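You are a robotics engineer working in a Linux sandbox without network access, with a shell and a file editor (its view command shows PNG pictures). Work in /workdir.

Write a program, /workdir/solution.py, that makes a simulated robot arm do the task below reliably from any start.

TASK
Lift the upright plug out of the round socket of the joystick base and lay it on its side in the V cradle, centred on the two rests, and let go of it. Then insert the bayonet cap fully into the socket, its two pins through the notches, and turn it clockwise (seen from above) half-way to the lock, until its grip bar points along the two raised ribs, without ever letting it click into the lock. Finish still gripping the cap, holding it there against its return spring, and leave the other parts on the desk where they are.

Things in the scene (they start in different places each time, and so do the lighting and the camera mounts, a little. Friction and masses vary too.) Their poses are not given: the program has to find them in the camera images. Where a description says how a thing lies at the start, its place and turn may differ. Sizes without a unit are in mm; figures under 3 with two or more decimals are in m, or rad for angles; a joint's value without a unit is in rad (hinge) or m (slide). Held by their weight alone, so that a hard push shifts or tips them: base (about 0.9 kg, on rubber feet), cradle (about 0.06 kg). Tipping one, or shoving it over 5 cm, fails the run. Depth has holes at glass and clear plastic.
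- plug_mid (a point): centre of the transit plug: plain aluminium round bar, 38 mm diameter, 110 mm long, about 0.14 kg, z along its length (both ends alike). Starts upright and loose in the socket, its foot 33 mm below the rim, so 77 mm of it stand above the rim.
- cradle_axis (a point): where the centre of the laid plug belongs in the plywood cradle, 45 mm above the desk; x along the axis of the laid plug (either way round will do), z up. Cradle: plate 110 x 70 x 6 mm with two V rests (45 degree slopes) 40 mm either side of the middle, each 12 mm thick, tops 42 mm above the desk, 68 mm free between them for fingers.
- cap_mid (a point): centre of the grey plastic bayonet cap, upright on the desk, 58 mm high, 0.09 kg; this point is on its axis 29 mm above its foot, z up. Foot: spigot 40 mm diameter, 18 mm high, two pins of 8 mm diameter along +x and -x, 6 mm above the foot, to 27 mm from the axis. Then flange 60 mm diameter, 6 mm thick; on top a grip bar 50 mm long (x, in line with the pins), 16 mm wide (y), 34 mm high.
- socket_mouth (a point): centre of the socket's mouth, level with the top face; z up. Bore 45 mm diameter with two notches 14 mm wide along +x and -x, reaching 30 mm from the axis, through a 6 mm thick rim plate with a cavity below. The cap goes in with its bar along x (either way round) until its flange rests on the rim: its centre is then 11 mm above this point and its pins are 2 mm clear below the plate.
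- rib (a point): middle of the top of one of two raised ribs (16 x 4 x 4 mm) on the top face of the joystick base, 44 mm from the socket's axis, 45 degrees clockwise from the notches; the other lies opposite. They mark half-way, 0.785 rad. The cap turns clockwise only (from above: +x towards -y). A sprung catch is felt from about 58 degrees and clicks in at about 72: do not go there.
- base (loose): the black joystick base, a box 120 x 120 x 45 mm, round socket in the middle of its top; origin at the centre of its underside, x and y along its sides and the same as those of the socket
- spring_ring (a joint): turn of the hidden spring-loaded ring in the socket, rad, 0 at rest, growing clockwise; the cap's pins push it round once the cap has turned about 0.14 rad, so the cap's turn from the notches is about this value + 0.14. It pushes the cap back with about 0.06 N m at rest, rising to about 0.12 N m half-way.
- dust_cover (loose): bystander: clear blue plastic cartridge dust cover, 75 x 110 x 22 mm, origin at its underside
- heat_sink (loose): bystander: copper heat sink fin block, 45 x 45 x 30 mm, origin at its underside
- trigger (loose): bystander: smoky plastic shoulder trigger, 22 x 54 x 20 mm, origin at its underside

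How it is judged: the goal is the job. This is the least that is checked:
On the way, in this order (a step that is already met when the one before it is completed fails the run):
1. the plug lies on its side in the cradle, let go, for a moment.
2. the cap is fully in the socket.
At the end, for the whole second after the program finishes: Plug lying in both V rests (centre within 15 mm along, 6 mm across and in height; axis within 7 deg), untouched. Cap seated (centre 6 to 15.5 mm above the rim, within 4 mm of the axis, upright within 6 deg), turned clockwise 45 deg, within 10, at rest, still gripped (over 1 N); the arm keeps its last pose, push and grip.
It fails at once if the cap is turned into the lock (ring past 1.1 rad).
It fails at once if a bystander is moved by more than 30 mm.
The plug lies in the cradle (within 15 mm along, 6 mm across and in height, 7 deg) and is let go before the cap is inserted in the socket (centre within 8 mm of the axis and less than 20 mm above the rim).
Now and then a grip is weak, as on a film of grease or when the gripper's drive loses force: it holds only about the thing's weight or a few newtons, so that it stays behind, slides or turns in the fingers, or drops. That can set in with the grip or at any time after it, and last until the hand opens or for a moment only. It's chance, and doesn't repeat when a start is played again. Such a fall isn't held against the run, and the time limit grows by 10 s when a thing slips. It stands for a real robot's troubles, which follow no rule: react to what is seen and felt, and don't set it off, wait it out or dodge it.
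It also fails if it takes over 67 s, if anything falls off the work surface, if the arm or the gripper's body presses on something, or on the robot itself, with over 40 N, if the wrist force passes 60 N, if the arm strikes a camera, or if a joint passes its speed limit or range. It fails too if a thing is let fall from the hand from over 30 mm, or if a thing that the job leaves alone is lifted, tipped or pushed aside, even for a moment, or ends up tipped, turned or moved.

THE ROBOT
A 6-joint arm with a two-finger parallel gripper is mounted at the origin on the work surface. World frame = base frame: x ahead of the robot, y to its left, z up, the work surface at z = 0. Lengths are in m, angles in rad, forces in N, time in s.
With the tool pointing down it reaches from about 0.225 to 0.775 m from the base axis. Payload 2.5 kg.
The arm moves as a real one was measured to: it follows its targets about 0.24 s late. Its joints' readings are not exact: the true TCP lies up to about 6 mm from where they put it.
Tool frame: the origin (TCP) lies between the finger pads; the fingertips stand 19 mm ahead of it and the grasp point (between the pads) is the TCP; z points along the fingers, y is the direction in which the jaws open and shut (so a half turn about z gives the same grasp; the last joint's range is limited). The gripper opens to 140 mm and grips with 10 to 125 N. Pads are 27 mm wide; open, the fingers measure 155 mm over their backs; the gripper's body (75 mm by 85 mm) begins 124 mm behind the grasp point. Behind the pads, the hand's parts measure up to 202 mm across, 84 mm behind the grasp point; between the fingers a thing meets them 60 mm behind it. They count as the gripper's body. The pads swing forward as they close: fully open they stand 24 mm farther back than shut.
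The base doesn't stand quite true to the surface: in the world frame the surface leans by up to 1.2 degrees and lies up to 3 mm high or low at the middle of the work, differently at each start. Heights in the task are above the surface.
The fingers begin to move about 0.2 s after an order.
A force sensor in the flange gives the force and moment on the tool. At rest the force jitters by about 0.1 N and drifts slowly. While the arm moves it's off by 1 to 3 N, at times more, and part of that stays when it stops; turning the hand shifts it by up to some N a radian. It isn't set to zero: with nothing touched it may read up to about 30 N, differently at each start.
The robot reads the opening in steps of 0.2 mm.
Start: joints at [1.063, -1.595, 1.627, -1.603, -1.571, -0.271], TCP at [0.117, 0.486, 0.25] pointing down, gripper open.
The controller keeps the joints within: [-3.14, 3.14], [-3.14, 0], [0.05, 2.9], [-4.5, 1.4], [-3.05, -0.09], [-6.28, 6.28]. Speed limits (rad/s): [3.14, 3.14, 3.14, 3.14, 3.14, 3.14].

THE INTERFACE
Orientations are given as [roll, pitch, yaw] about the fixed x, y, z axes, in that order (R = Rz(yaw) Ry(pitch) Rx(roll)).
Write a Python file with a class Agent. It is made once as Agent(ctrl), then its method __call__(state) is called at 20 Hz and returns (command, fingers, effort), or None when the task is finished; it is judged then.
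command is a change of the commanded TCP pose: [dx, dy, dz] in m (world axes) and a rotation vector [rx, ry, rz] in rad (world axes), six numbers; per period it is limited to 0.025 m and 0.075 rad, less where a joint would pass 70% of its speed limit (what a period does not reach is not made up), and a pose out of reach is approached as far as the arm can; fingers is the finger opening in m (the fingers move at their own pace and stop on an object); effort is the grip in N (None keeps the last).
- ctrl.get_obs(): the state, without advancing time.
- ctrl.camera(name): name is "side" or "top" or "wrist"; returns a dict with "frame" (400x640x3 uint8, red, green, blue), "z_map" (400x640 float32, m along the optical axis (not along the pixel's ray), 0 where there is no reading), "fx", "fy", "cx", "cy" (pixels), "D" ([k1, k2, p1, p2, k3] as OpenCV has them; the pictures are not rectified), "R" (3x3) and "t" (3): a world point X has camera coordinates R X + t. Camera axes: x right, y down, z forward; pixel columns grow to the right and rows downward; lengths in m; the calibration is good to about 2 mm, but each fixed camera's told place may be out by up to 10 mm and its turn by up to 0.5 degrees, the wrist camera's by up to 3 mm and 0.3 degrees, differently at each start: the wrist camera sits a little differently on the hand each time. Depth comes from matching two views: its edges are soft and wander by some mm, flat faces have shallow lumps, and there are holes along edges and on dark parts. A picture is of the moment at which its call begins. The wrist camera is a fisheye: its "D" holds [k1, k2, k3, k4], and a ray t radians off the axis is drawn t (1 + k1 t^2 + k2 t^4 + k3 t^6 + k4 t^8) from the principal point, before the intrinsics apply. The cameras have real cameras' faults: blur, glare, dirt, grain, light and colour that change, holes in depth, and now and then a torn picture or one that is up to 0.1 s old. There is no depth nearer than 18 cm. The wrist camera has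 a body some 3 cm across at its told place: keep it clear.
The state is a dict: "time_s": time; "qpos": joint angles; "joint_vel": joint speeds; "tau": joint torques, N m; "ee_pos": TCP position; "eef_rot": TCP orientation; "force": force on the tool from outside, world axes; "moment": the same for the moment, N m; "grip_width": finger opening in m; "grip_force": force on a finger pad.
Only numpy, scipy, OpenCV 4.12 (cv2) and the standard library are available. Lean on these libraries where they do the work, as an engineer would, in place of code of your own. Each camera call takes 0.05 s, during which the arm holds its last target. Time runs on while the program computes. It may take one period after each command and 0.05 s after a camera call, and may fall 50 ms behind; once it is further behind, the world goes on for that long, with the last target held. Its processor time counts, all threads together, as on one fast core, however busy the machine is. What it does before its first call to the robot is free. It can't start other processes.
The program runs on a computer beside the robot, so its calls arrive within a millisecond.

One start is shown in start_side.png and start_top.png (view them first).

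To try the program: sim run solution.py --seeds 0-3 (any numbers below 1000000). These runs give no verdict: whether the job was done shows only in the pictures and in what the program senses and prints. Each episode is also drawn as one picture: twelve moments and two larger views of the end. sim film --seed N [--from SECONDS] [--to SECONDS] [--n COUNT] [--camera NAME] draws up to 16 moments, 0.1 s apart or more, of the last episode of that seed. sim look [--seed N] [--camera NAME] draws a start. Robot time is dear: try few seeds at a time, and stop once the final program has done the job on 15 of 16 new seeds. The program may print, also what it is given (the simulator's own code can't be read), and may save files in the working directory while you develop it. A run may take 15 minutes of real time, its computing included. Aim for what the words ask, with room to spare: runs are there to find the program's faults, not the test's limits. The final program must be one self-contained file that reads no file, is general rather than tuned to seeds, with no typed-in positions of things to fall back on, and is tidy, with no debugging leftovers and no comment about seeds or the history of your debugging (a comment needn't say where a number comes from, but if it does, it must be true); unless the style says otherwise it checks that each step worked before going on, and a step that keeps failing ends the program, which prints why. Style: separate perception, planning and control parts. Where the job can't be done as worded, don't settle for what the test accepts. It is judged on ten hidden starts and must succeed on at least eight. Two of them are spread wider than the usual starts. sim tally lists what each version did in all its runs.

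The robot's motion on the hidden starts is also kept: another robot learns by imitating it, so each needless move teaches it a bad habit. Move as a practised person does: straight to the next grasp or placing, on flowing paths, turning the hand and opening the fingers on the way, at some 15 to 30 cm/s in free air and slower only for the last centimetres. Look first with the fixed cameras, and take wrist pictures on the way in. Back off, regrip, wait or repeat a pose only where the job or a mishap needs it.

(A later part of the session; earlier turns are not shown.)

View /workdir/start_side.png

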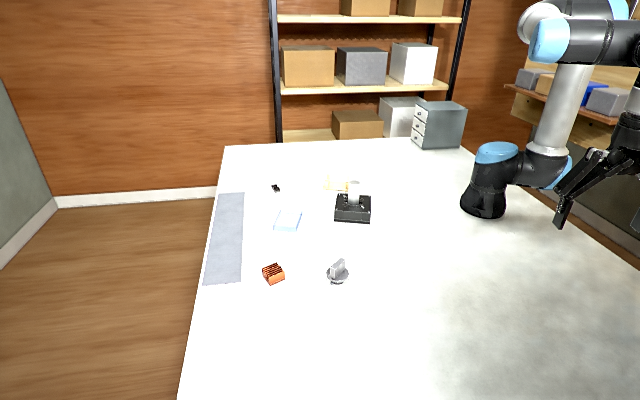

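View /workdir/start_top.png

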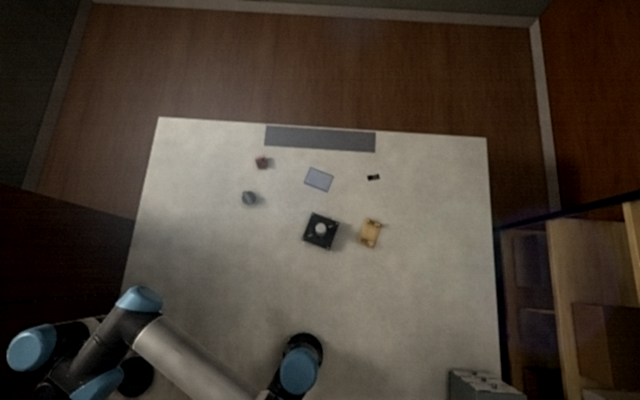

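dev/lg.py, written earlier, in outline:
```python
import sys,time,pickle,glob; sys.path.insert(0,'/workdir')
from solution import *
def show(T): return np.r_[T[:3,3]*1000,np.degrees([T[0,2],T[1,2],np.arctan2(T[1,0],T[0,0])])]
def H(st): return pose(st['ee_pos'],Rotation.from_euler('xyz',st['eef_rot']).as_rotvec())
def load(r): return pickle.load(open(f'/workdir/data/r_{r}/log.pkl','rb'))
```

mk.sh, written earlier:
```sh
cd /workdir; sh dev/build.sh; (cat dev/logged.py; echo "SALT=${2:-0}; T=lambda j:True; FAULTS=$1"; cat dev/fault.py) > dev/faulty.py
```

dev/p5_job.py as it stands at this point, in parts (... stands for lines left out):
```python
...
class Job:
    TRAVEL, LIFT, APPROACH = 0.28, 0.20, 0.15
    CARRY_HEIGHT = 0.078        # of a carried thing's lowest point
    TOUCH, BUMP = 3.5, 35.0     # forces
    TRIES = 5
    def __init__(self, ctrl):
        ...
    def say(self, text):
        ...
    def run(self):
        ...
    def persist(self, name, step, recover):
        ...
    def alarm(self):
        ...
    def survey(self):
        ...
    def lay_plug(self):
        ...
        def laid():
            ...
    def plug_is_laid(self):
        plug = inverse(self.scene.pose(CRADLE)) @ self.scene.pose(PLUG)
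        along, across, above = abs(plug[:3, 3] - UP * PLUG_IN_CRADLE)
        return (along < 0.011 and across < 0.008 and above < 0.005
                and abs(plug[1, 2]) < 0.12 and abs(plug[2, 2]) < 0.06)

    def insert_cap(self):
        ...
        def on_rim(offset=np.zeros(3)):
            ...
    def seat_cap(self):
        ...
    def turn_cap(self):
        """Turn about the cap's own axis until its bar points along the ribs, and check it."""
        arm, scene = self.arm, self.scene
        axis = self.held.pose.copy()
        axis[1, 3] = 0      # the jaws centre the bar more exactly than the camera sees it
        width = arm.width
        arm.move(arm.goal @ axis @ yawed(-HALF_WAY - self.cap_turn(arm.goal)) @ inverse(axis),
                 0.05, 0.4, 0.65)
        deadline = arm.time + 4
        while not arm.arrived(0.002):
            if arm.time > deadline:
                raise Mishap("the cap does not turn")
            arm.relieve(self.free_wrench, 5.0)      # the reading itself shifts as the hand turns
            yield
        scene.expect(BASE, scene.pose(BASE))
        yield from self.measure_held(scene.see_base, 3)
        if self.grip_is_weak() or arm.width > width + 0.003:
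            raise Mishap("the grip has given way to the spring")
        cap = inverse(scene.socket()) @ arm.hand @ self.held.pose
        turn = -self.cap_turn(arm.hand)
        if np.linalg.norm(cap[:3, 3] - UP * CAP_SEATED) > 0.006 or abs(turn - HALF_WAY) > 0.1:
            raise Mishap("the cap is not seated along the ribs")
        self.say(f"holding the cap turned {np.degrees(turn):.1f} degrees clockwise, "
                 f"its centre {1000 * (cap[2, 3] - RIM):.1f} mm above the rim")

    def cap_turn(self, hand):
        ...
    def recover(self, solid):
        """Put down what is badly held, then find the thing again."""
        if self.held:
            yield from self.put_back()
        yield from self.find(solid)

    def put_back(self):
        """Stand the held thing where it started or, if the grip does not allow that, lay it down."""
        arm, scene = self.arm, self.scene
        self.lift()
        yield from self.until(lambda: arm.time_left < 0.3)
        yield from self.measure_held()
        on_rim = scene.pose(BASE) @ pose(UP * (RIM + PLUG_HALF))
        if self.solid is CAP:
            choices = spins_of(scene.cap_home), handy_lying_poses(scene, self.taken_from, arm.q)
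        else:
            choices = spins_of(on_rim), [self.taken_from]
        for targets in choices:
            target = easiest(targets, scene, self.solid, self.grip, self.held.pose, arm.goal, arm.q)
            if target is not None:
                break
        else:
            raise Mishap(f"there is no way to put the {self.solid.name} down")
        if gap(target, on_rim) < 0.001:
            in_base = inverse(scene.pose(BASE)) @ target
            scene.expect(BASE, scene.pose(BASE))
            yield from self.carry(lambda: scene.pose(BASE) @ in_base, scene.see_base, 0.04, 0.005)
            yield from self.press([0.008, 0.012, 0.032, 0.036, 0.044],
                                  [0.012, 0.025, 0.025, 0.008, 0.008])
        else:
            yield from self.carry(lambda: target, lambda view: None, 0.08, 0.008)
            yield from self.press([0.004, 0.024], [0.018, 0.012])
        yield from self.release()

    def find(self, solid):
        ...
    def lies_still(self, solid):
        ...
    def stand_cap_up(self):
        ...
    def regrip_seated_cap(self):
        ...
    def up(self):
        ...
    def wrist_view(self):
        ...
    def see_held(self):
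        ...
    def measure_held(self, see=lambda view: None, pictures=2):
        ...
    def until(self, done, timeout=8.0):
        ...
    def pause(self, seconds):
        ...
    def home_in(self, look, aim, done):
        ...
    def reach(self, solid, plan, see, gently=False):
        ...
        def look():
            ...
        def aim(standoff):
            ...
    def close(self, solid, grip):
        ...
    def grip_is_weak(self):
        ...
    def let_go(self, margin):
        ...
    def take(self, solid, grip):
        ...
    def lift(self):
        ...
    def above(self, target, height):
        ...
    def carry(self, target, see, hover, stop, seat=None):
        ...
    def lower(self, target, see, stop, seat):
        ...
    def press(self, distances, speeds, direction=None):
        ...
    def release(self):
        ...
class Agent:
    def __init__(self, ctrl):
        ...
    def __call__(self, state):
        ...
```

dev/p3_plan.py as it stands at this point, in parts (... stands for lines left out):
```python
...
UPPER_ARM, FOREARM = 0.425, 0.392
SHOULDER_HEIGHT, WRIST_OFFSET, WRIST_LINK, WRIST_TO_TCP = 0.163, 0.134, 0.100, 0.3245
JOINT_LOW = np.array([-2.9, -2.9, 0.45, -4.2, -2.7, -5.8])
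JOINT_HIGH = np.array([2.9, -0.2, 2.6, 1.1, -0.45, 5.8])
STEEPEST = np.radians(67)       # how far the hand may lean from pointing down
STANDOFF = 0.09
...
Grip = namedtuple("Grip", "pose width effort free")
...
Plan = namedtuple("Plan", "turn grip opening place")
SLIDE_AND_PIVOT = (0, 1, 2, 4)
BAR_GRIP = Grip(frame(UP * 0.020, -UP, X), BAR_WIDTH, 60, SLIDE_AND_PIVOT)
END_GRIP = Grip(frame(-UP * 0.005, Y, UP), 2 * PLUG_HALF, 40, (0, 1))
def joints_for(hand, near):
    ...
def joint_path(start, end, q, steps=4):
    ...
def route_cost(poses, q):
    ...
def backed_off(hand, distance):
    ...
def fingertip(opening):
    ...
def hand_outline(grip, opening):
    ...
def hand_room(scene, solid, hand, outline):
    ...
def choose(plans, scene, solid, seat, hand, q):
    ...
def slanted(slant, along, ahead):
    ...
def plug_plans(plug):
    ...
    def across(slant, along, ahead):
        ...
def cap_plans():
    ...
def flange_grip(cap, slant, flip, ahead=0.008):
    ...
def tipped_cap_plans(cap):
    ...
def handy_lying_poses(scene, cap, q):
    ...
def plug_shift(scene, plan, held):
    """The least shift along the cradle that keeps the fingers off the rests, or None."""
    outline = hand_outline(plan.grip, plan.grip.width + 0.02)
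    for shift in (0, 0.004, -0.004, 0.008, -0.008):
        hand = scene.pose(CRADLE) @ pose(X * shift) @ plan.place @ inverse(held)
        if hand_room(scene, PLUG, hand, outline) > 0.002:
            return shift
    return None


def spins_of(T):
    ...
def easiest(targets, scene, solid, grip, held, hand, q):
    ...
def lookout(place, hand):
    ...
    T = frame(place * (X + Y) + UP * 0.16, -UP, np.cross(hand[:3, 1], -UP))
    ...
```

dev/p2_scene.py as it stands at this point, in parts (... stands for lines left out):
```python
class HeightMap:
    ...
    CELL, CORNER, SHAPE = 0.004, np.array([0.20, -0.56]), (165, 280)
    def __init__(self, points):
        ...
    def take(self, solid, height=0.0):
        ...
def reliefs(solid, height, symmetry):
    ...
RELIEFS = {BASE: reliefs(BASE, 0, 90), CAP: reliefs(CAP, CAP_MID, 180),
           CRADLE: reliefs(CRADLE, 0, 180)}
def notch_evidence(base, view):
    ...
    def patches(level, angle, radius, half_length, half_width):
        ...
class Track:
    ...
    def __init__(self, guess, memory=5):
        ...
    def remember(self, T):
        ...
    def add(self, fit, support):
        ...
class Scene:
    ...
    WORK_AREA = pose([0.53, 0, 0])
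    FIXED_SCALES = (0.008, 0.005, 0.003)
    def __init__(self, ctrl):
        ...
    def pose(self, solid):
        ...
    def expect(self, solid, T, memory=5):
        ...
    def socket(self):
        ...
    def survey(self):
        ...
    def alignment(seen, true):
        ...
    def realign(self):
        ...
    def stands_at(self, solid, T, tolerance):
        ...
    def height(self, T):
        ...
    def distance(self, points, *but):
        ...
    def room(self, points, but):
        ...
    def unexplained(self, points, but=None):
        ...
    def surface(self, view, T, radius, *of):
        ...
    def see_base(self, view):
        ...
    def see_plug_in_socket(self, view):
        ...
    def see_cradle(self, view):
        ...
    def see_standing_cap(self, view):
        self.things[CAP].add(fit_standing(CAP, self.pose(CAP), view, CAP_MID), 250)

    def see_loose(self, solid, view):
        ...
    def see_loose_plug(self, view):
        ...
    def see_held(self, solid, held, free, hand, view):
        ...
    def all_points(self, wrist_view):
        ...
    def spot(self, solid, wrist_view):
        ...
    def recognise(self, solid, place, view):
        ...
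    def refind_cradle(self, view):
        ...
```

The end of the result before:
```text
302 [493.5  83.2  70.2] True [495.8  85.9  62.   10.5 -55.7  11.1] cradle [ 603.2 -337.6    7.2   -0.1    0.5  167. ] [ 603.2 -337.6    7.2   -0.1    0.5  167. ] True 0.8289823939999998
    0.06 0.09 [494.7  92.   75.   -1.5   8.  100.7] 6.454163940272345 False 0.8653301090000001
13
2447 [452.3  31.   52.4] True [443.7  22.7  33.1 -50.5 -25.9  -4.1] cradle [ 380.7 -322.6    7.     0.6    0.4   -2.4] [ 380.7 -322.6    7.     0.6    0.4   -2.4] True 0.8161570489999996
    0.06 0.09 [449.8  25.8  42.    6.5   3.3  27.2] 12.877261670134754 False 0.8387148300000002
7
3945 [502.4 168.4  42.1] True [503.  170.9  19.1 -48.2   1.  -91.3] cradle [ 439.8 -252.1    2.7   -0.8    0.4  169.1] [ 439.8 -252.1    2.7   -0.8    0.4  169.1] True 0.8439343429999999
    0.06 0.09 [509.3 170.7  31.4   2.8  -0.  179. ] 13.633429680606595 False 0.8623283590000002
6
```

```bash
cd /workdir; sim run dev/faulty.py --seeds 11-14
```

```text
seed 11: ran (59.23 s, 2.12 s of it while the program computed)
  peaks (forces smoothed over 0.04 s; joint_speed as a share of its limit): {'wrist_N': 12.99, 'joint_speed': 0.43}
  printed:
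     10.4 s  the plug lies in the cradle
      fault capdrop at 15.46
     16.1 s  trying to insert the cap: the cap has slipped out of the fingers
     19.0 s  found the cap again
     23.9 s  the grip has gone weak
     30.8 s  found the cap again
     46.5 s  found the cap again
     55.2 s  the cap is seated
     57.3 s  holding the cap turned 44.3 degrees clockwise, its centre 11.3 mm above the rim
    /workdir/data/r_3945
seed 12: ran (32.2 s, 1.4 s of it while the program computed)
  peaks (forces smoothed over 0.04 s; joint_speed as a share of its limit): {'wrist_N': 12.11, 'joint_speed': 0.26}
  printed:
     10.7 s  the plug lies in the cradle
      fault capdrop at 16.39
     16.8 s  trying to insert the cap: the cap has slipped too far in the fingers
     17.1 s  trying to insert the cap: the cap has slipped out of the fingers
     20.0 s  found the cap again
     28.4 s  the cap is seated
     30.5 s  holding the cap turned 45.4 degrees clockwise, its centre 11.3 mm above the rim
    /workdir/data/r_2897
seed 13: ran (44.78 s, 2.03 s of it while the program computed)
  peaks (forces smoothed over 0.04 s; joint_speed as a share of its limit): {'wrist_N': 12.52, 'joint_speed': 0.4}
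  printed:
     10.2 s  the plug lies in the cradle
      fault capdrop at 15.19
     15.9 s  trying to insert the cap: the cap has slipped out of the fingers
     18.6 s  found the cap again
     33.2 s  found the cap again
     40.9 s  the cap is seated
     43.0 s  holding the cap turned 44.3 degrees clockwise, its centre 11.3 mm above the rim
    /workdir/data/r_1941
seed 14: ran (46.26 s, 2.21 s of it while the program computed)
  peaks (forces smoothed over 0.04 s; joint_speed as a share of its limit): {'wrist_N': 12.95, 'joint_speed': 0.34}
  printed:
      9.9 s  the plug lies in the cradle
      fault capdrop at 14.74
     15.4 s  trying to insert the cap: the cap has slipped out of the fingers
     18.4 s  found the cap again
     34.3 s  found the cap again
     42.4 s  the cap is seated
     44.5 s  holding the cap turned 44.0 degrees clockwise, its centre 11.6 mm above the rim
    /workdir/data/r_3311
seed 11 drawn, picture: /workdir/pics/film_26_11.png
seed 12 drawn, picture: /workdir/pics/film_26_12.png
seed 13 drawn, picture: /workdir/pics/film_26_13.png
seed 14 drawn, picture: /workdir/pics/film_26_14.png
4 run
```

```bash
cd /workdir; python3 dev/lg.py plot 3945; sim film --seed 11 --from 19 --to 48 --n 16 --camera side; sim tally | tail -4
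```

View /workdir/pics/b.png

```text
picture: /workdir/pics/part_1_11.png
version 6, dev/faulty.py: 4 runs, on seeds 8-11; peak wrist force 15 N, highest fall 52 mm, largest shift of a thing to be left alone 0 mm
version 7, dev/faulty.py: 4 runs, on seeds 8-11; peak wrist force 16 N, highest fall 71 mm, largest shift of a thing to be left alone 0 mm
version 8, dev/faulty.py: 4 runs, on seeds 11-14; peak wrist force 13 N, highest fall 61 mm, largest shift of a thing to be left alone 0 mm
The program as it stands hasn't run.
```

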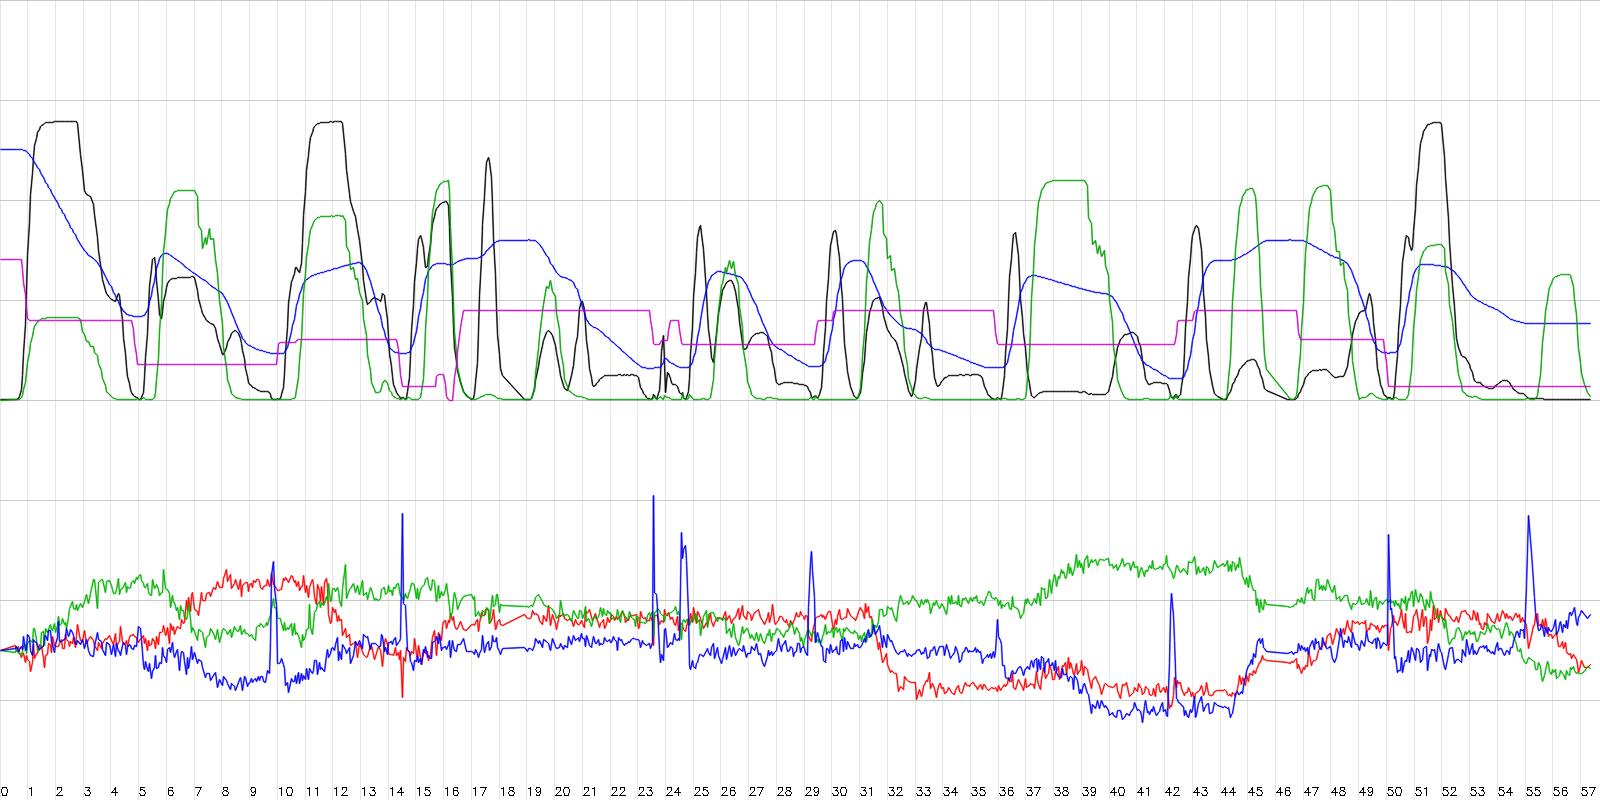

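```bash
cd /workdir; python3 - <<'E'
s=open('dev/p5_job.py').read()
s=s.replace('''        """Put down what is badly held, then find the thing again."""
        if self.held:
            yield from self.put_back()
        yield from self.find(solid)
''','''        """Put down what is badly held; look for the thing unless it has just been stood up."""
        if self.held:
            yield from self.put_back()
            if abs(self.scene.pose(solid)[2, 2]) > 0.95:
                return
        yield from self.find(solid)
''')
s=s.replace("""            yield from self.press([0.004, 0.024], [0.018, 0.012])
        yield from self.release()
""","""            yield from self.press([0.004, 0.024], [0.018, 0.012])
        yield from self.release()
        yield from self.until(lambda: arm.time_left < 0.1)
""")
open('dev/p5_job.py','w').write(s)
E
sh dev/mk.sh "[('plugslide',PLUG,T,0.65,1.0,.1,.0001),('capslide',CAP,T,0.7,1.2,.05,.0002),('turn',CAP,lambda j:j.seated_hand is not None,0.6,1.2,1.6,.008)]"; sim run dev/faulty.py --seeds 15-18
```

```text
seed 15: ran (27.46 s, 0.61 s of it while the program computed)
  peaks (forces smoothed over 0.04 s; joint_speed as a share of its limit): {'wrist_N': 15.7, 'joint_speed': 0.34}
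  printed:
      fault plugslide at 5.28
     10.3 s  the plug lies in the cradle
      fault capslide at 15.16
     18.8 s  the cap is seated
      fault turn at 19.82
     20.9 s  trying to turn the cap: the grip has given way to the spring
     25.8 s  holding the cap turned 45.4 degrees clockwise, its centre 11.2 mm above the rim
    /workdir/data/r_677
seed 16: ran (32.51 s, 0.56 s of it while the program computed)
  peaks (forces smoothed over 0.04 s; joint_speed as a share of its limit): {'wrist_N': 12.84, 'joint_speed': 0.26}
  printed:
      fault plugslide at 5.49
     10.0 s  the plug lies in the cradle
      fault capslide at 14.85
     19.0 s  the cap is seated
      fault turn at 19.72
     21.1 s  trying to turn the cap: the grip has given way to the spring
     26.0 s  trying to turn the cap: the grip has given way to the spring
     30.9 s  holding the cap turned 44.9 degrees clockwise, its centre 11.3 mm above the rim
    /workdir/data/r_3179
seed 17: ran (28.53 s, 0.58 s of it while the program computed)
  peaks (forces smoothed over 0.04 s; joint_speed as a share of its limit): {'wrist_N': 15.66, 'joint_speed': 0.26}
  printed:
      fault plugslide at 5.59
     10.5 s  the plug lies in the cradle
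      fault capslide at 15.56
     19.9 s  the cap is seated
      fault turn at 20.89
     22.0 s  trying to turn the cap: the grip has given way to the spring
     26.9 s  holding the cap turned 44.7 degrees clockwise, its centre 11.1 mm above the rim
    /workdir/data/r_6220
seed 18: ran (35.43 s, 1.27 s of it while the program computed)
  peaks (forces smoothed over 0.04 s; joint_speed as a share of its limit): {'wrist_N': 34.82, 'joint_speed': 0.45}
  printed:
      fault plugslide at 5.55
     10.1 s  the plug lies in the cradle
      fault capslide at 14.37
     15.4 s  trying to insert the cap: the cap has slipped too far in the fingers
     26.6 s  the cap is seated
      fault turn at 27.79
     28.7 s  trying to turn the cap: the grip has given way to the spring
     33.6 s  holding the cap turned 45.1 degrees clockwise, its centre 11.4 mm above the rim
    /workdir/data/r_2781
seed 15 drawn, picture: /workdir/pics/film_30_15.png
seed 16 drawn, picture: /workdir/pics/film_30_16.png
seed 17 drawn, picture: /workdir/pics/film_30_17.png
seed 18 drawn, picture: /workdir/pics/film_30_18.png
4 run
```

```bash
cd /workdir; for r in 677 3179 6220 2781; do python3 dev/lg.py fits $r 6 9 | grep held | tail -1; python3 dev/lg.py fits $r 9 11 | grep plug | tail -1;  python3 dev/lg.py fits $r 6 11 | grep cradle | grep -v REJ | tail -1; python3 dev/lg.py fits $r 14 18 | grep held | tail -1; done; python3 dev/lg.py log 3179 23.2 26.2 | awk 'NR%3==0';python3 dev/lg.py fits 2781 14 22;  python3 dev/lg.py plot 2781
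```

View /workdir/pics/b.png

```text
8.37 ['held'] [ 20.9  -2.6  21.  -46.5   0.  180. ] 1720 0.00 
10.32 ['plug'] [375.3 180.4  47.9  55.6  13.9  35.5] 1942 0.00 
7.47 ['cradle'] [383.8 183.1   4.4  -0.9  -0.8  12.7] 611 0.00 
16.52 ['held'] [ 0.2 -4.1 21.5  0.2  0.   0. ] 450 0.00 
8.66 ['held'] [ 17.8  -0.1  18.6 -46.5   0.  180. ] 1814 0.00 
9.96 ['plug'] [646.1 228.4  49.6 -54.1  18.8 -84.9] 1894 0.00 
7.46 ['cradle'] [646.3 224.1   5.3  -0.1   0.8 164.2] 467 0.00 
16.76 ['held'] [ 0.1 -0.2 21.3  0.3  0.   0. ] 534 0.00 
8.52 ['held'] [ 20.5   0.1  20.7 -46.6   0.  180. ] 1673 0.00 
10.47 ['plug'] [ 517.1 -211.    47.9  -56.4   10.2   74.6] 1800 0.00 
17.52 ['held'] [ 0.3  0.2 21.2  0.3  0.   0. ] 387 0.00 
8.32 ['held'] [ 14.1   0.8  17.9 -45.7   0.  180. ] 1588 0.00 
10.07 ['plug'] [ 453.2 -142.2   47.    56.3  -10.4   -4.6] 1664 0.00 
6.97 ['cradle'] [ 453.4 -141.5    4.    -1.3    0.1  170.8] 341 0.00 
17.94 ['held'] [-0.6 -0.2 42.3  1.2  0.   0. ] 410 0.00 
23.31 [640.3  84.2  84.4] [ 0.  -0.  -1.2] yaw -6.1 [-2.6  4.   3.5] mz -0.123 w 34.1 g 0.0 cpu 1
23.46 [640.3  84.2  83.9] [ 0.  -0.  -1.2] yaw -6.1 [-1.6  3.7  3.7] mz -0.113 w 34.1 g 0.0 cpu 0
23.61 [640.3  84.2  83.2] [ 0.  -0.  -0.5] yaw -6.1 [-1.6  3.6  3.3] mz -0.112 w 34.1 g 0.0 cpu 0
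23.81 [640.5  84.2  83.2] [-0.2 -0.  -0.5] yaw -6.1 [-2.9  3.7  8.1] mz -0.130 w 13.6 g 60.2 cpu 38
24.01 [640.4  84.2  83. ] [-0.1 -0.  -0.2] yaw -6.1 [-1.6  3.5  4. ] mz -0.092 w 15.7 g 6.8 cpu 0
24.16 [640.3  84.2  82.8] [-0.  -0.  -0.1] yaw -6.4 [-2.4  3.3  4.9] mz -0.082 w 15.8 g 4.0 cpu 0
24.31 [640.3  84.3  82.8] [-0.  -0.1 -0. ] yaw -8.2 [-2.2  4.6  4.2] mz -0.080 w 15.8 g 4.0 cpu 0
24.46 [640.4  84.4  82.8] [-0.1 -0.2 -0. ] yaw -12.0 [-2.5  5.8  3.1] mz -0.119 w 15.8 g 4.0 cpu 0
24.61 [640.3  84.4  82.8] [-0.  -0.3 -0. ] yaw -16.9 [-3.4  5.8  4.5] mz -0.051 w 16.3 g 4.0 cpu 1
24.76 [640.3  84.4  82.8] [-0.  -0.3 -0. ] yaw -22.2 [-1.9  7.5  3.4] mz -0.062 w 18.2 g 4.0 cpu 0
24.91 [640.3  84.4  82.8] [-0.  -0.3 -0. ] yaw -27.6 [-2.5  7.1  3.4] mz -0.059 w 20.0 g 3.9 cpu 0
25.06 [640.3  84.4  82.8] [-0.1 -0.3 -0. ] yaw -33.1 [-2.1  7.6  3.3] mz -0.056 w 21.3 g 4.0 cpu 0
25.21 [640.3  84.4  82.8] [-0.1 -0.3 -0.1] yaw -38.6 [-1.3  8.1  3.4] mz -0.058 w 22.5 g 4.0 cpu 1
25.36 [640.4  84.4  82.8] [-0.1 -0.3 -0.1] yaw -44.0 [-2.4  8.6  3.6] mz -0.052 w 23.7 g 4.1 cpu 0
25.51 [640.4  84.4  82.8] [-0.1 -0.3 -0.1] yaw -48.3 [-0.1  9.4  2.5] mz -0.084 w 24.8 g 4.1 cpu 0
25.66 [640.4  84.4  82.8] [-0.1 -0.2 -0.1] yaw -50.6 [-1.2  9.1  3.3] mz -0.079 w 25.1 g 3.9 cpu 0
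25.91 [640.4  84.4  82.8] [-0.1 -0.3 -0.1] yaw -51.6 [-1.3  9.1  3.3] mz -0.087 w 25.1 g 3.7 cpu 56
26.11 [640.4  84.4  82.8] [-0.1 -0.3 -0. ] yaw -51.8 [-0.5  9.4  3.1] mz -0.085 w 25.1 g 3.8 cpu 0
14.32 ['base'] [539.5 106.5   7.6  -1.4   0.1  66.3] 79 0.00 REJ
14.47 ['base'] [545.4 108.5   7.5  -1.4   0.1  71.7] 296 0.00 REJ
14.62 ['base'] [545.1 108.3   7.5  -1.4   0.1  72.1] 908 0.00 
14.77 ['base'] [545.1 107.4   7.4  -1.4   0.1  71.5] 1580 0.00 
15.08 ['base'] [545.  107.2   7.4  -1.4   0.1  71.4] 1906 0.00 
15.38 ['base'] [545.1 107.1   7.4  -1.4   0.1  71.9] 2049 0.00 
20.29 ['cap'] [398.6 151.7  33.4  -1.4   0.  164.6] 525 0.00 
20.44 ['cap'] [398.9 152.2  33.4  -1.4   0.  159.8] 572 0.00 
20.59 ['cap'] [398.5 152.3  33.4  -1.4   0.1 162. ] 595 0.00 
20.74 ['cap'] [398.6 151.9  33.5  -1.4   0.  160.8] 614 0.00 
20.89 ['cap'] [398.4 151.5  33.4  -1.4   0.  159. ] 638 0.00 
21.04 ['cap'] [398.5 152.2  33.4  -1.4   0.  160.1] 688 0.00 
21.19 ['cap'] [398.6 151.7  33.5  -1.4   0.  163.9] 694 0.00 
21.34 ['cap'] [398.4 151.6  33.4  -1.4   0.  159.6] 723 0.00 
14.32 ['held'] [ 0.8  0.1 20.6 -0.7  0.   0. ] 404 0.00 
14.47 ['held'] [ 0.8 -0.3 20.4  0.2  0.   0. ] 394 0.00 
14.62 ['held'] [ 0.6 -0.2 20.5  0.2  0.   0. ] 492 0.00 
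14.77 ['held'] [-0.2  1.7 42.5  0.9  0.   0. ] 426 0.00 
15.08 ['held'] [-0.4  0.3 42.5  0.9  0.   0. ] 448 0.00 
15.38 ['held'] [-0.4  0.5 42.4  1.6  0.   0. ] 471 0.00 
15.99 ['held'] [-0.7 -0.  42.3  1.4  0.   0. ] 451 0.00 
16.09 ['held'] [-0.3 -0.3 42.4  1.5  0.   0. ] 426 0.00 
16.44 ['held'] [-0.4  0.  42.5  1.1  0.   0. ] 442 0.00 
16.59 ['held'] [-0.2  1.  42.5  1.3  0.   0. ] 435 0.00 
16.74 ['held'] [-0.2 -0.2 42.3  2.   0.   0. ] 441 0.00 
16.89 ['held'] [-0.1  0.3 42.3  1.6  0.   0. ] 395 0.00 
17.04 ['held'] [-0.7 -0.1 42.4  1.3  0.   0. ] 444 0.00 
17.19 ['held'] [-0.4 -0.3 42.2  1.8  0.   0. ] 412 0.00 
17.34 ['held'] [-0.6 -0.3 42.5  1.   0.   0. ] 431 0.00 
17.49 ['held'] [-0.2 -0.5 42.5  0.8  0.   0. ] 436 0.00 
17.64 ['held'] [-0.3  0.2 42.5  0.8  0.   0. ] 366 0.00 
17.79 ['held'] [-0.5 -0.1 42.2  1.4  0.   0. ] 432 0.00 
17.94 ['held'] [-0.6 -0.2 42.3  1.2  0.   0. ] 410 0.00 
18.09 ['held'] [-0.5 -0.2 42.3  1.5  0.   0. ] 380 0.00 
18.24 ['held'] [-0.1  0.4 42.3  1.7  0.   0. ] 445 0.00
```

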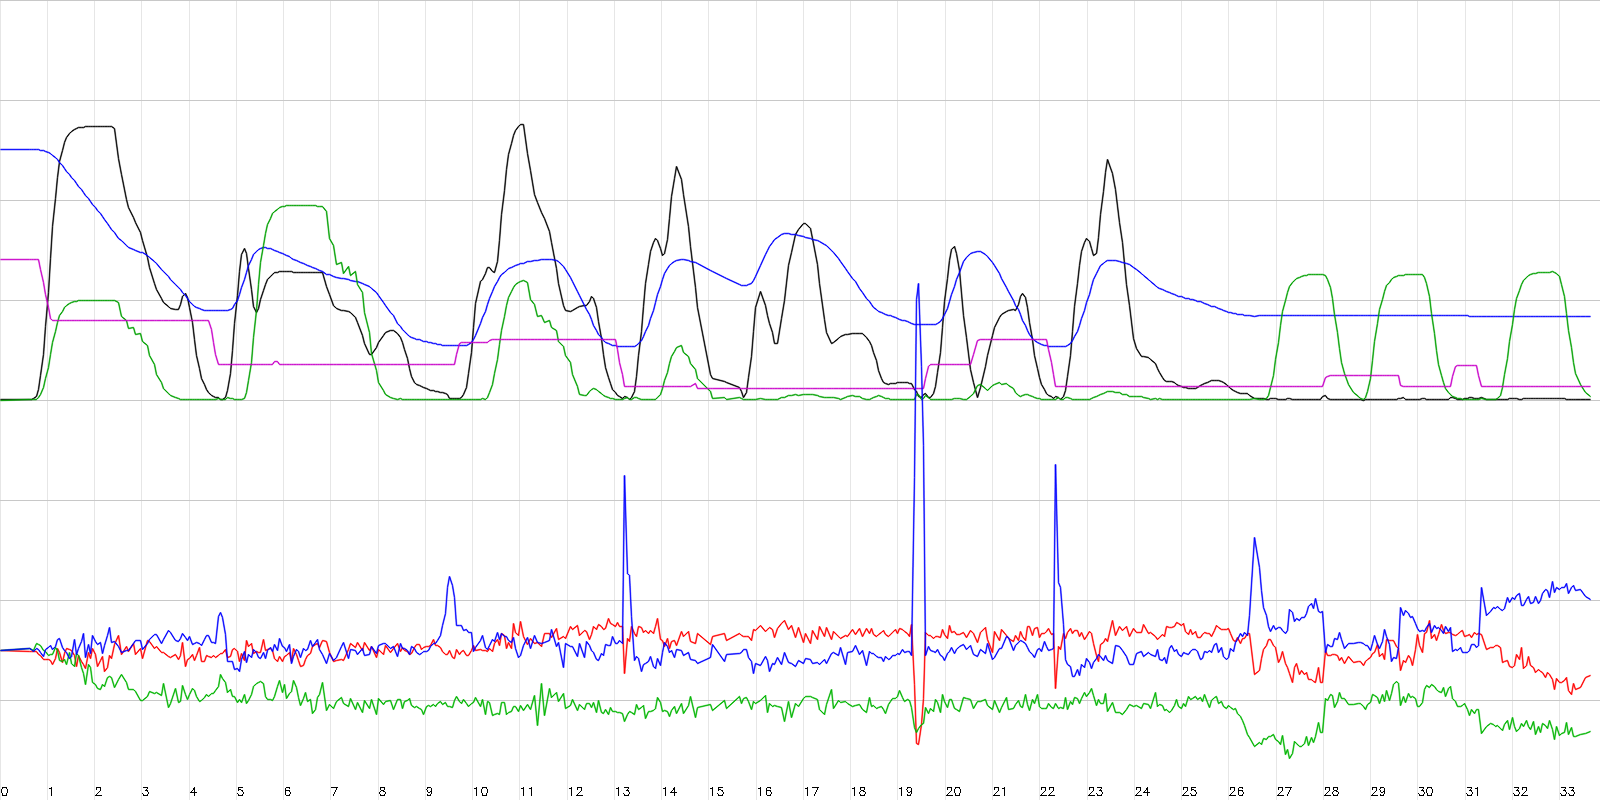

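```bash
cd /workdir; python3 dev/lg.py fits 6220 6 9 | grep cradle; python3 dev/lg.py pics 6220 6 8.5; python3 - <<'E'
s=open('dev/p5_job.py').read()
s=s.replace("self.press([0.004, 0.024], [0.018, 0.012])","self.press([0.024], [0.011])")
s=s.replace("        width = arm.width\n","")
s=s.replace('''                raise Mishap("the cap does not turn")
''','''                raise Mishap("the cap does not turn")
            if arm.width > BAR_WIDTH + 0.0015:
                raise Mishap("the spring is prising the fingers apart")
''')
s=s.replace('''        if self.grip_is_weak() or arm.width > width + 0.003:
            raise Mishap("the grip has given way to the spring")''','''        if self.grip_is_weak() or arm.width > BAR_WIDTH + 0.0015:
            raise Mishap("the grip is too weak to hold the cap")''')
s=s.replace("along < 0.011","along < 0.009")
open('dev/p5_job.py','w').write(s)
s=open('dev/p3_plan.py').read()
s=s.replace("(0, 0.004, -0.004, 0.008, -0.008)","(0, 0.003, -0.003, 0.005, -0.005)")
open('dev/p3_plan.py','w').write(s)
s=open('dev/p2_scene.py').read()
s=s.replace('''        self.things[CAP].add(fit_standing(CAP, self.pose(CAP), view, CAP_MID), 250)
''','''        self.things[CAP].add(fit_standing(CAP, self.pose(CAP), view, CAP_MID), 250)
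        self.cap_home = self.pose(CAP)
''')
open('dev/p2_scene.py','w').write(s)
E
sh dev/mk.sh "[('plugslide',PLUG,T,0.65,1.0,.15,.0001)]"; cat >> dev/faulty.py <<'E'

_turn=Job.turn_cap
def probe(s):
    arm=s.arm; yield from s.pause(.3); g=shifted(arm.goal,s.up()*.0012); arm.move(g,.02,.1); yield from s.pause(.7); out=[]
    for ax in (0,1):
        e=[]
        for sg in (1,-1):
            d=g[:3,ax]*sg; hit=yield from s.press([.006],[.004],d); e.append((arm.hand-g)[:3,3]@g[:3,ax]*1000 if hit else np.nan)
            arm.move(g,.02,.1); yield from s.pause(.8)
        out.append('axis %d walls %.1f %.1f centre %.1f'%(ax,*e,np.mean(e)))
    print(out, s.held.pose[:3,3].round(4))
Job.turn_cap=probe
E
sim run dev/faulty.py --seeds 15-18
```

View /workdir/pics/a.png

```text
7.02 ['cradle'] [ 518.7 -211.5    4.1   -0.5   -0.4  157.7] 153 0.00 REJ
7.17 ['cradle'] [ 518.6 -211.8    4.2   -0.4   -0.3  157.4] 151 0.00 REJ
7.32 ['cradle'] [ 515.3 -214.1    4.1   -0.4   -0.3  161.9] 134 0.00 REJ
7.47 ['cradle'] [ 514.6 -215.6    3.9   -0.4   -0.3  162.5] 139 0.00 REJ
7.62 ['cradle'] [ 509.  -221.6    3.8   -0.3   -0.3  172.7] 127 0.00 REJ
7.77 ['cradle'] [ 509.4 -220.5    3.6   -0.3   -0.2  170.7] 102 0.00 REJ
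7.92 ['cradle'] [ 503.8 -229.7    3.4   -0.3   -0.3 -175.4] 89 0.00 REJ
8.07 ['cradle'] [ 503.  -229.9    3.1   -0.3   -0.2 -174.5] 85 0.00 REJ
8.22 ['cradle'] [ 504.8 -226.8    3.2   -0.2   -0.3  179.9] 106 0.00 REJ
8.37 ['cradle'] [ 504.  -227.5    3.    -0.3   -0.2 -178. ] 125 0.00 REJ
8.52 ['cradle'] [ 504.8 -225.4    3.1   -0.2   -0.2  179. ] 169 0.00 REJ
seed 15: ran (40.04 s, 0.69 s of it while the program computed)
  peaks (forces smoothed over 0.04 s; joint_speed as a share of its limit): {'wrist_N': 33.97, 'joint_speed': 0.38}
  printed:
      fault plugslide at 5.28
      6.9 s  trying to lay the plug: the plug has slipped too far in the fingers
     22.1 s  the plug lies in the cradle
     30.6 s  the cap is seated
    ['axis 0 walls 4.3 -2.1 centre 1.1', 'axis 1 walls 1.1 -0.7 centre 0.2'] [ 0.0002 -0.0027  0.0208]
    /workdir/data/r_677
seed 16: ran (41.91 s, 0.61 s of it while the program computed)
  peaks (forces smoothed over 0.04 s; joint_speed as a share of its limit): {'wrist_N': 13.9, 'joint_speed': 0.29}
  printed:
      fault plugslide at 5.50
      7.1 s  trying to lay the plug: the plug has slipped too far in the fingers
     21.8 s  the plug lies in the cradle
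     30.9 s  the cap is seated
    ['axis 0 walls 2.9 -3.7 centre -0.4', 'axis 1 walls 2.2 nan centre nan'] [ 0.0003 -0.      0.0206]
    /workdir/data/r_3179
seed 17: ran (43.37 s, 0.62 s of it while the program computed)
  peaks (forces smoothed over 0.04 s; joint_speed as a share of its limit): {'wrist_N': 45.64, 'joint_speed': 0.25}
  printed:
      fault plugslide at 5.63
      7.1 s  trying to lay the plug: the plug has slipped too far in the fingers
     21.7 s  the plug lies in the cradle
     31.2 s  the cap is seated
    ['axis 0 walls 3.3 nan centre nan', 'axis 1 walls 4.3 nan centre nan'] [0.0005 0.0006 0.0204]
    /workdir/data/r_6220
seed 18: ran (37.33 s, 0.57 s of it while the program computed)
  peaks (forces smoothed over 0.04 s; joint_speed as a share of its limit): {'wrist_N': 12.66, 'joint_speed': 0.45}
  printed:
      fault plugslide at 5.40
      6.7 s  trying to lay the plug: the plug has slipped too far in the fingers
     20.5 s  the plug lies in the cradle
     28.0 s  the cap is seated
    ['axis 0 walls 3.7 -2.3 centre 0.7', 'axis 1 walls 0.7 -1.5 centre -0.4'] [0.0007 0.0008 0.0205]
    /workdir/data/r_2781
seed 15 drawn, picture: /workdir/pics/film_34_15.png
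seed 16 drawn, picture: /workdir/pics/film_34_16.png
seed 17 drawn, picture: /workdir/pics/film_34_17.png
seed 18 drawn, picture: /workdir/pics/film_34_18.png
4 run
```

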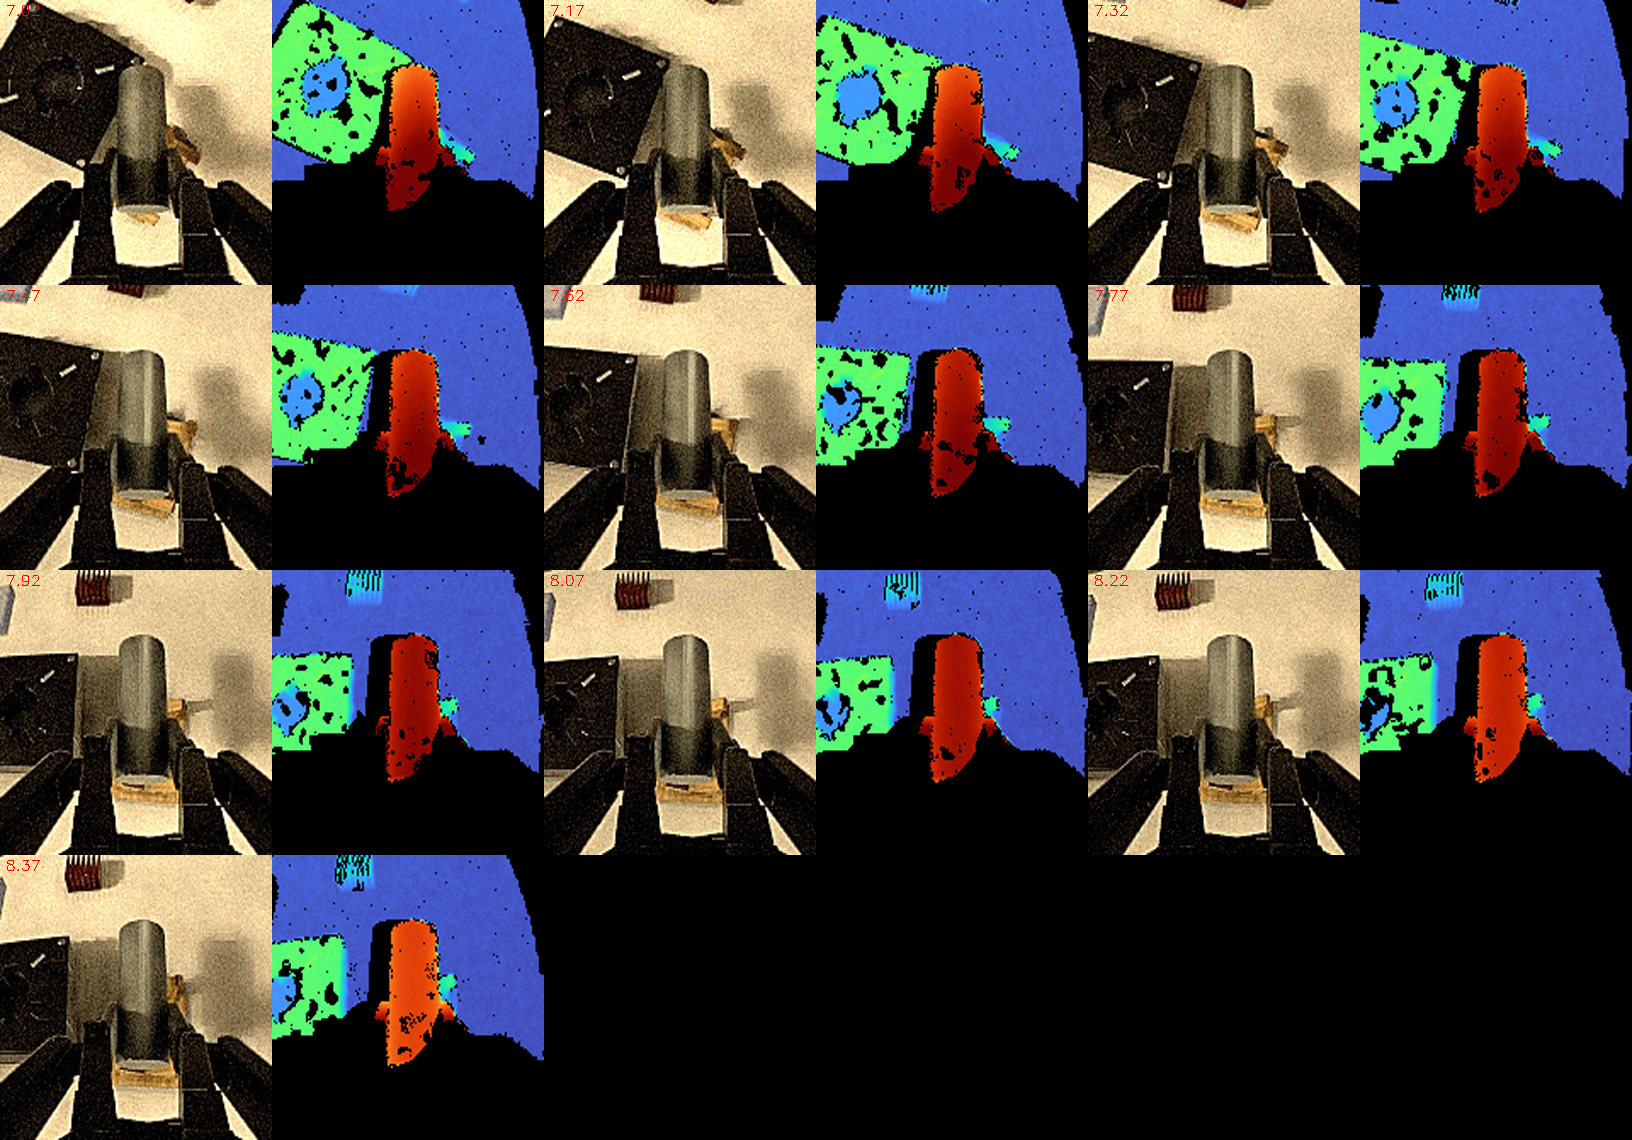

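```bash
cd /workdir; cat > dev/a5.py <<'E'
import sys; sys.path.insert(0,'/workdir/dev')
from lg import *
class C:
    def __init__(s,P): s.P=P; s.cur={n:c for n,st,c in P[:2]}; s.st=P[0][1]
    def camera(s,n): return s.cur[n]
    def get_obs(s): return s.st
for f in sorted(glob.glob('data/r_*')):
    r=f[7:]; d=load(r); P=pics(r); c=C(P); j=Job(c); s=j.scene; s.survey()
    for n,st,x in P[2:12]:
        if st['grip_width']<.06: break
        c.cur[n]=x; c.st=st; s.see_plug_in_socket(j.wrist_view())
    K=[T for t,n,T,su,co,g in d['fits'] if n==['cradle'] and g and t<9]; Q=[T for t,n,T,su,co,g in d['fits'] if n==['cap'] and g][:5]
    e=inverse(s.pose(CRADLE))@median_pose(K) if K else np.full((4,4),np.nan); 
    print('%5s'%r,'base',s.pose(BASE)[:2,3]*1000,'cradle',show(s.pose(CRADLE))[[0,1,5]],'seen',len(K),'err',show(e)[[0,1,2,5]],'cap',s.pose(CAP)[:2,3]*1000,'err',(median_pose(Q)-s.pose(CAP))[:3,3]*1000 if Q else '',s.things[BASE].sightings)
for r in (677,6220):
    L=load(r)['log']; F=np.array([l['force'] for l in L]); i=np.argmax(np.linalg.norm(F[5:]-F[:-5],axis=1)); print(r,L[i]['time_s'])
    for l in L[i-4:i+7]: print('  %.2f'%l['time_s'],l['ee_pos']*1000,l['force'],l['grip_width'])
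E
OPENBLAS_NUM_THREADS=1 python3 dev/a5.py 2>&1 | grep -v Warn;  python3 dev/lg.py fits 6220 6 14 | grep -v cradle
```

```text
 1455 base [464.2  11. ] cradle [614.5 167.4 165.5] seen 4 err [0.8 2.2 1.1 4.4] cap [ 582.4 -239.5] err [-3.1  0.2  0.3] 9
 1941 base [618.9  -2.2] cradle [524.3 255.7 168.2] seen 6 err [ 4.9  4.6 -1.  -0. ] cap [ 649.4 -206.4] err [-0.5 -5.5  0. ] 9
 2030 base [ 483.  -116.3] cradle [ 558.  -258.6   17.3] seen 3 err [-1.5 -9.5 -1.5  6.6] cap [508.9 257.3] err [ 0.2 -3.1 -3.3] 9
 2160 base [536.2 102.6] cradle [ 636.8 -286.4  158.3] seen 5 err [ 1.6  6.4  0.4 -2.2] cap [570.  338.3] err [-1.4 -5.3  0.6] 9
  227 base [504.5   3.7] cradle [454.3 304.9  -0.8] seen 5 err [-0.8  0.5 -3.2  3.5] cap [ 558.8 -231.8] err [-2.9 -1.5 -2.5] 10
 2447 base [ 457.4 -108.5] cradle [ 380.7 -322.6   -2.4] seen 0 err [nan nan nan nan] cap [579.8 262.9] err [-5.2 -1.6  0.1] 9
 2455 base [513.1 -70.9] cradle [ 564.5 -291.3   -4.4] seen 3 err [ -2.3  -5.9   0.2 178.5] cap [516.5 291.1] err [-2.8 -4.6  0.5] 10
 2781 base [543.6 109.5] cradle [ 449.8 -140.7  173.3] seen 1 err [-4.4  0.  -0.2 -2.7] cap [397.9 151.7] err [ 0.8 -2.2 -2.3] 9
 2897 base [562.6 -65.8] cradle [ 469.3 -328.2  147.6] seen 4 err [-1.5  2.8  1.3  7.1] cap [383.6 286.2] err [ 0.4 -6.9  1.1] 9
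  302 base [495.5 104.8] cradle [ 603.2 -337.6  167. ] seen 0 err [nan nan nan nan] cap [499.1 259.1] err [-3.5 -1.9 -1.1] 10
 3179 base [643.1  85.1] cradle [652.1 224.6 161.7] seen 1 err [ 5.7  1.7 -1.1  1.1] cap [ 418.4 -197.9] err [ 0.5 -1.5 -3.2] 9
 3311 base [519.2  49.9] cradle [ 550.  -157.1   10.7] seen 2 err [-4.8 -2.8 -0.1  2.7] cap [575.6 272.4] err [-8.5 -2.5 -2.2] 9
 3945 base [584.5 -67.7] cradle [ 439.8 -251.8  169.1] seen 2 err [-1.3 -0.6 -3.9  3.8] cap [573.3 304.5] err [-5.9  5.2 -2.4] 9
 6220 base [562.2 -81.9] cradle [ 514.1 -209.   170. ] seen 0 err [nan nan nan nan] cap [429.9 343.6] err [-4.7 -2.3  0.4] 9
 6569 base [670.4   1. ] cradle [473.6 190.2  20.2] seen 6 err [-5.  -4.7 -2.   0.7] cap [ 572.3 -301.9] err [ 0.6 -0.8 -0. ] 9
  677 base [461.1 -22.3] cradle [382.3 188.2  15.8] seen 1 err [-1.1 -5.3  0.9 -1.5] cap [ 568.2 -257.1] err [ 0.2 -3.1 -1.1] 9
  747 base [512.1 108.4] cradle [368.6 283.    4.1] seen 5 err [-4.8 -3.8  0.2  3.2] cap [ 403.  -177.9] err [-4.6 -3.7  2.8] 9
677 5.625
  5.42 [459.3 -17.7 141. ] [-2.  -2.5 -0.8] 0.035776
  5.47 [458.5 -15.5 143.9] [-2.7 -1.2 -0.4] 0.035776
  5.53 [457.4 -12.6 145.8] [-2.1 -1.6 -2. ] 0.035776
  5.58 [456.2  -9.1 146.8] [-2.7 -0.4 -0.8] 0.038012000000000004
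  5.62 [454.8  -5.2 147.3] [-2.3 -2.2 -2.4] 0.038184
  5.67 [453.4  -1.1 147.3] [-1.2 -4.1  2.8] 0.038184
  5.72 [452.5   3.  147.8] [ 0.1 -5.8  9.8] 0.035604000000000004
  5.78 [451.7   7.2 148.2] [ 3.1 -8.1 18.9] 0.035604000000000004
  5.83 [451.   11.6 148.5] [ 3.8 -9.1 24.8] 0.035604000000000004
  5.88 [449.9  16.4 148.2] [ 7.4 -7.7 27.1] 0.035604000000000004
  5.92 [448.7  21.4 147.6] [ 7.6 -4.5 29.2] 0.035604000000000004
6220 6.4083
  6.21 [ 547.4 -107.8  146.8] [ 1.8  2.8 20.7] 0.035776
  6.26 [ 545.9 -111.2  146.1] [-0.   3.4 24.3] 0.035776
  6.31 [ 544.4 -114.6  145.4] [-3.8  3.1 29.2] 0.035776
  6.36 [ 542.7 -118.1  144.6] [-7.2  3.3 34.6] 0.035776
  6.41 [ 540.9 -121.6  143.7] [-12.4   2.5  39. ] 0.035776
  6.46 [ 539.5 -124.9  142.5] [15.3 -3.7 13.5] 0.035776
  6.51 [ 538.8 -127.8  141. ] [ 2.2 -0.6 20.3] 0.035776
  6.56 [ 537.  -130.7  139.3] [ 3.4  3.1 17.1] 0.035776
  6.61 [ 535.4 -133.6  137.6] [ 4.5  3.3 13.9] 0.035776
  6.66 [ 533.8 -136.6  136. ] [5.2 2.4 9.8] 0.035776
  6.71 [ 532.  -139.7  134.4] [5.2 0.6 6.7] 0.035776
8.81 ['base'] [562.  -84.1   5.3  -0.5  -0.5  84.5] 2475 0.00 
8.96 ['base'] [561.8 -83.8   5.1  -0.6  -0.5  84.3] 2534 0.00 
9.11 ['base'] [561.9 -83.3   5.   -0.5  -0.6  84.4] 2766 0.00 
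9.26 ['base'] [561.6 -83.2   4.9  -0.6  -0.6  84.6] 2752 0.00 
9.41 ['base'] [561.6 -83.    4.7  -0.6  -0.6  84.6] 2917 0.00 
9.56 ['base'] [562.2 -82.9   4.6  -0.6  -0.6  84.6] 2816 0.00 
9.71 ['base'] [561.9 -82.6   4.5  -0.6  -0.6  84.6] 2877 0.00 
9.86 ['base'] [562.3 -82.5   4.6  -0.6  -0.6  84.7] 3008 0.00 
10.01 ['base'] [562.  -82.4   4.6  -0.6  -0.6  84.6] 3001 0.00 
10.16 ['base'] [561.9 -82.4   4.5  -0.6  -0.7  84.6] 2973 0.00 
7.06 ['held'] [ 31.3   0.1  28.9 -45.3   0.  180. ] 1623 0.00 
7.41 ['held'] [ 31.2   0.2  28.8 -45.4   0.  180. ] 1662 0.00 
7.51 ['held'] [ 31.4   0.1  28.8 -45.4   0.  180. ] 1733 0.00 
8.81 ['held'] [ 31.5   0.1  29.  -45.5   0.  180. ] 1727 0.00 
8.96 ['held'] [ 31.4   0.1  28.9 -45.3   0.  180. ] 1727 0.00 
9.11 ['held'] [ 31.5   0.1  28.9 -45.4   0.  180. ] 1639 0.00 
9.26 ['held'] [ 31.3   0.1  28.8 -45.4   0.  180. ] 1731 0.00 
9.41 ['held'] [ 31.5   0.2  28.9 -45.4   0.  180. ] 1721 0.00 
9.56 ['held'] [ 31.4   0.   28.8 -45.4   0.  180. ] 1721 0.00 
9.71 ['held'] [ 31.5   0.1  28.8 -45.4   0.  180. ] 1691 0.00 
9.86 ['held'] [ 31.4   0.2  28.8 -45.5   0.  180. ] 1712 0.00 
10.01 ['held'] [ 31.5   0.2  28.8 -45.4   0.  180. ] 1756 0.00 
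10.16 ['held'] [ 31.6   0.1  28.8 -45.5   0.  180. ] 1747 0.00
```

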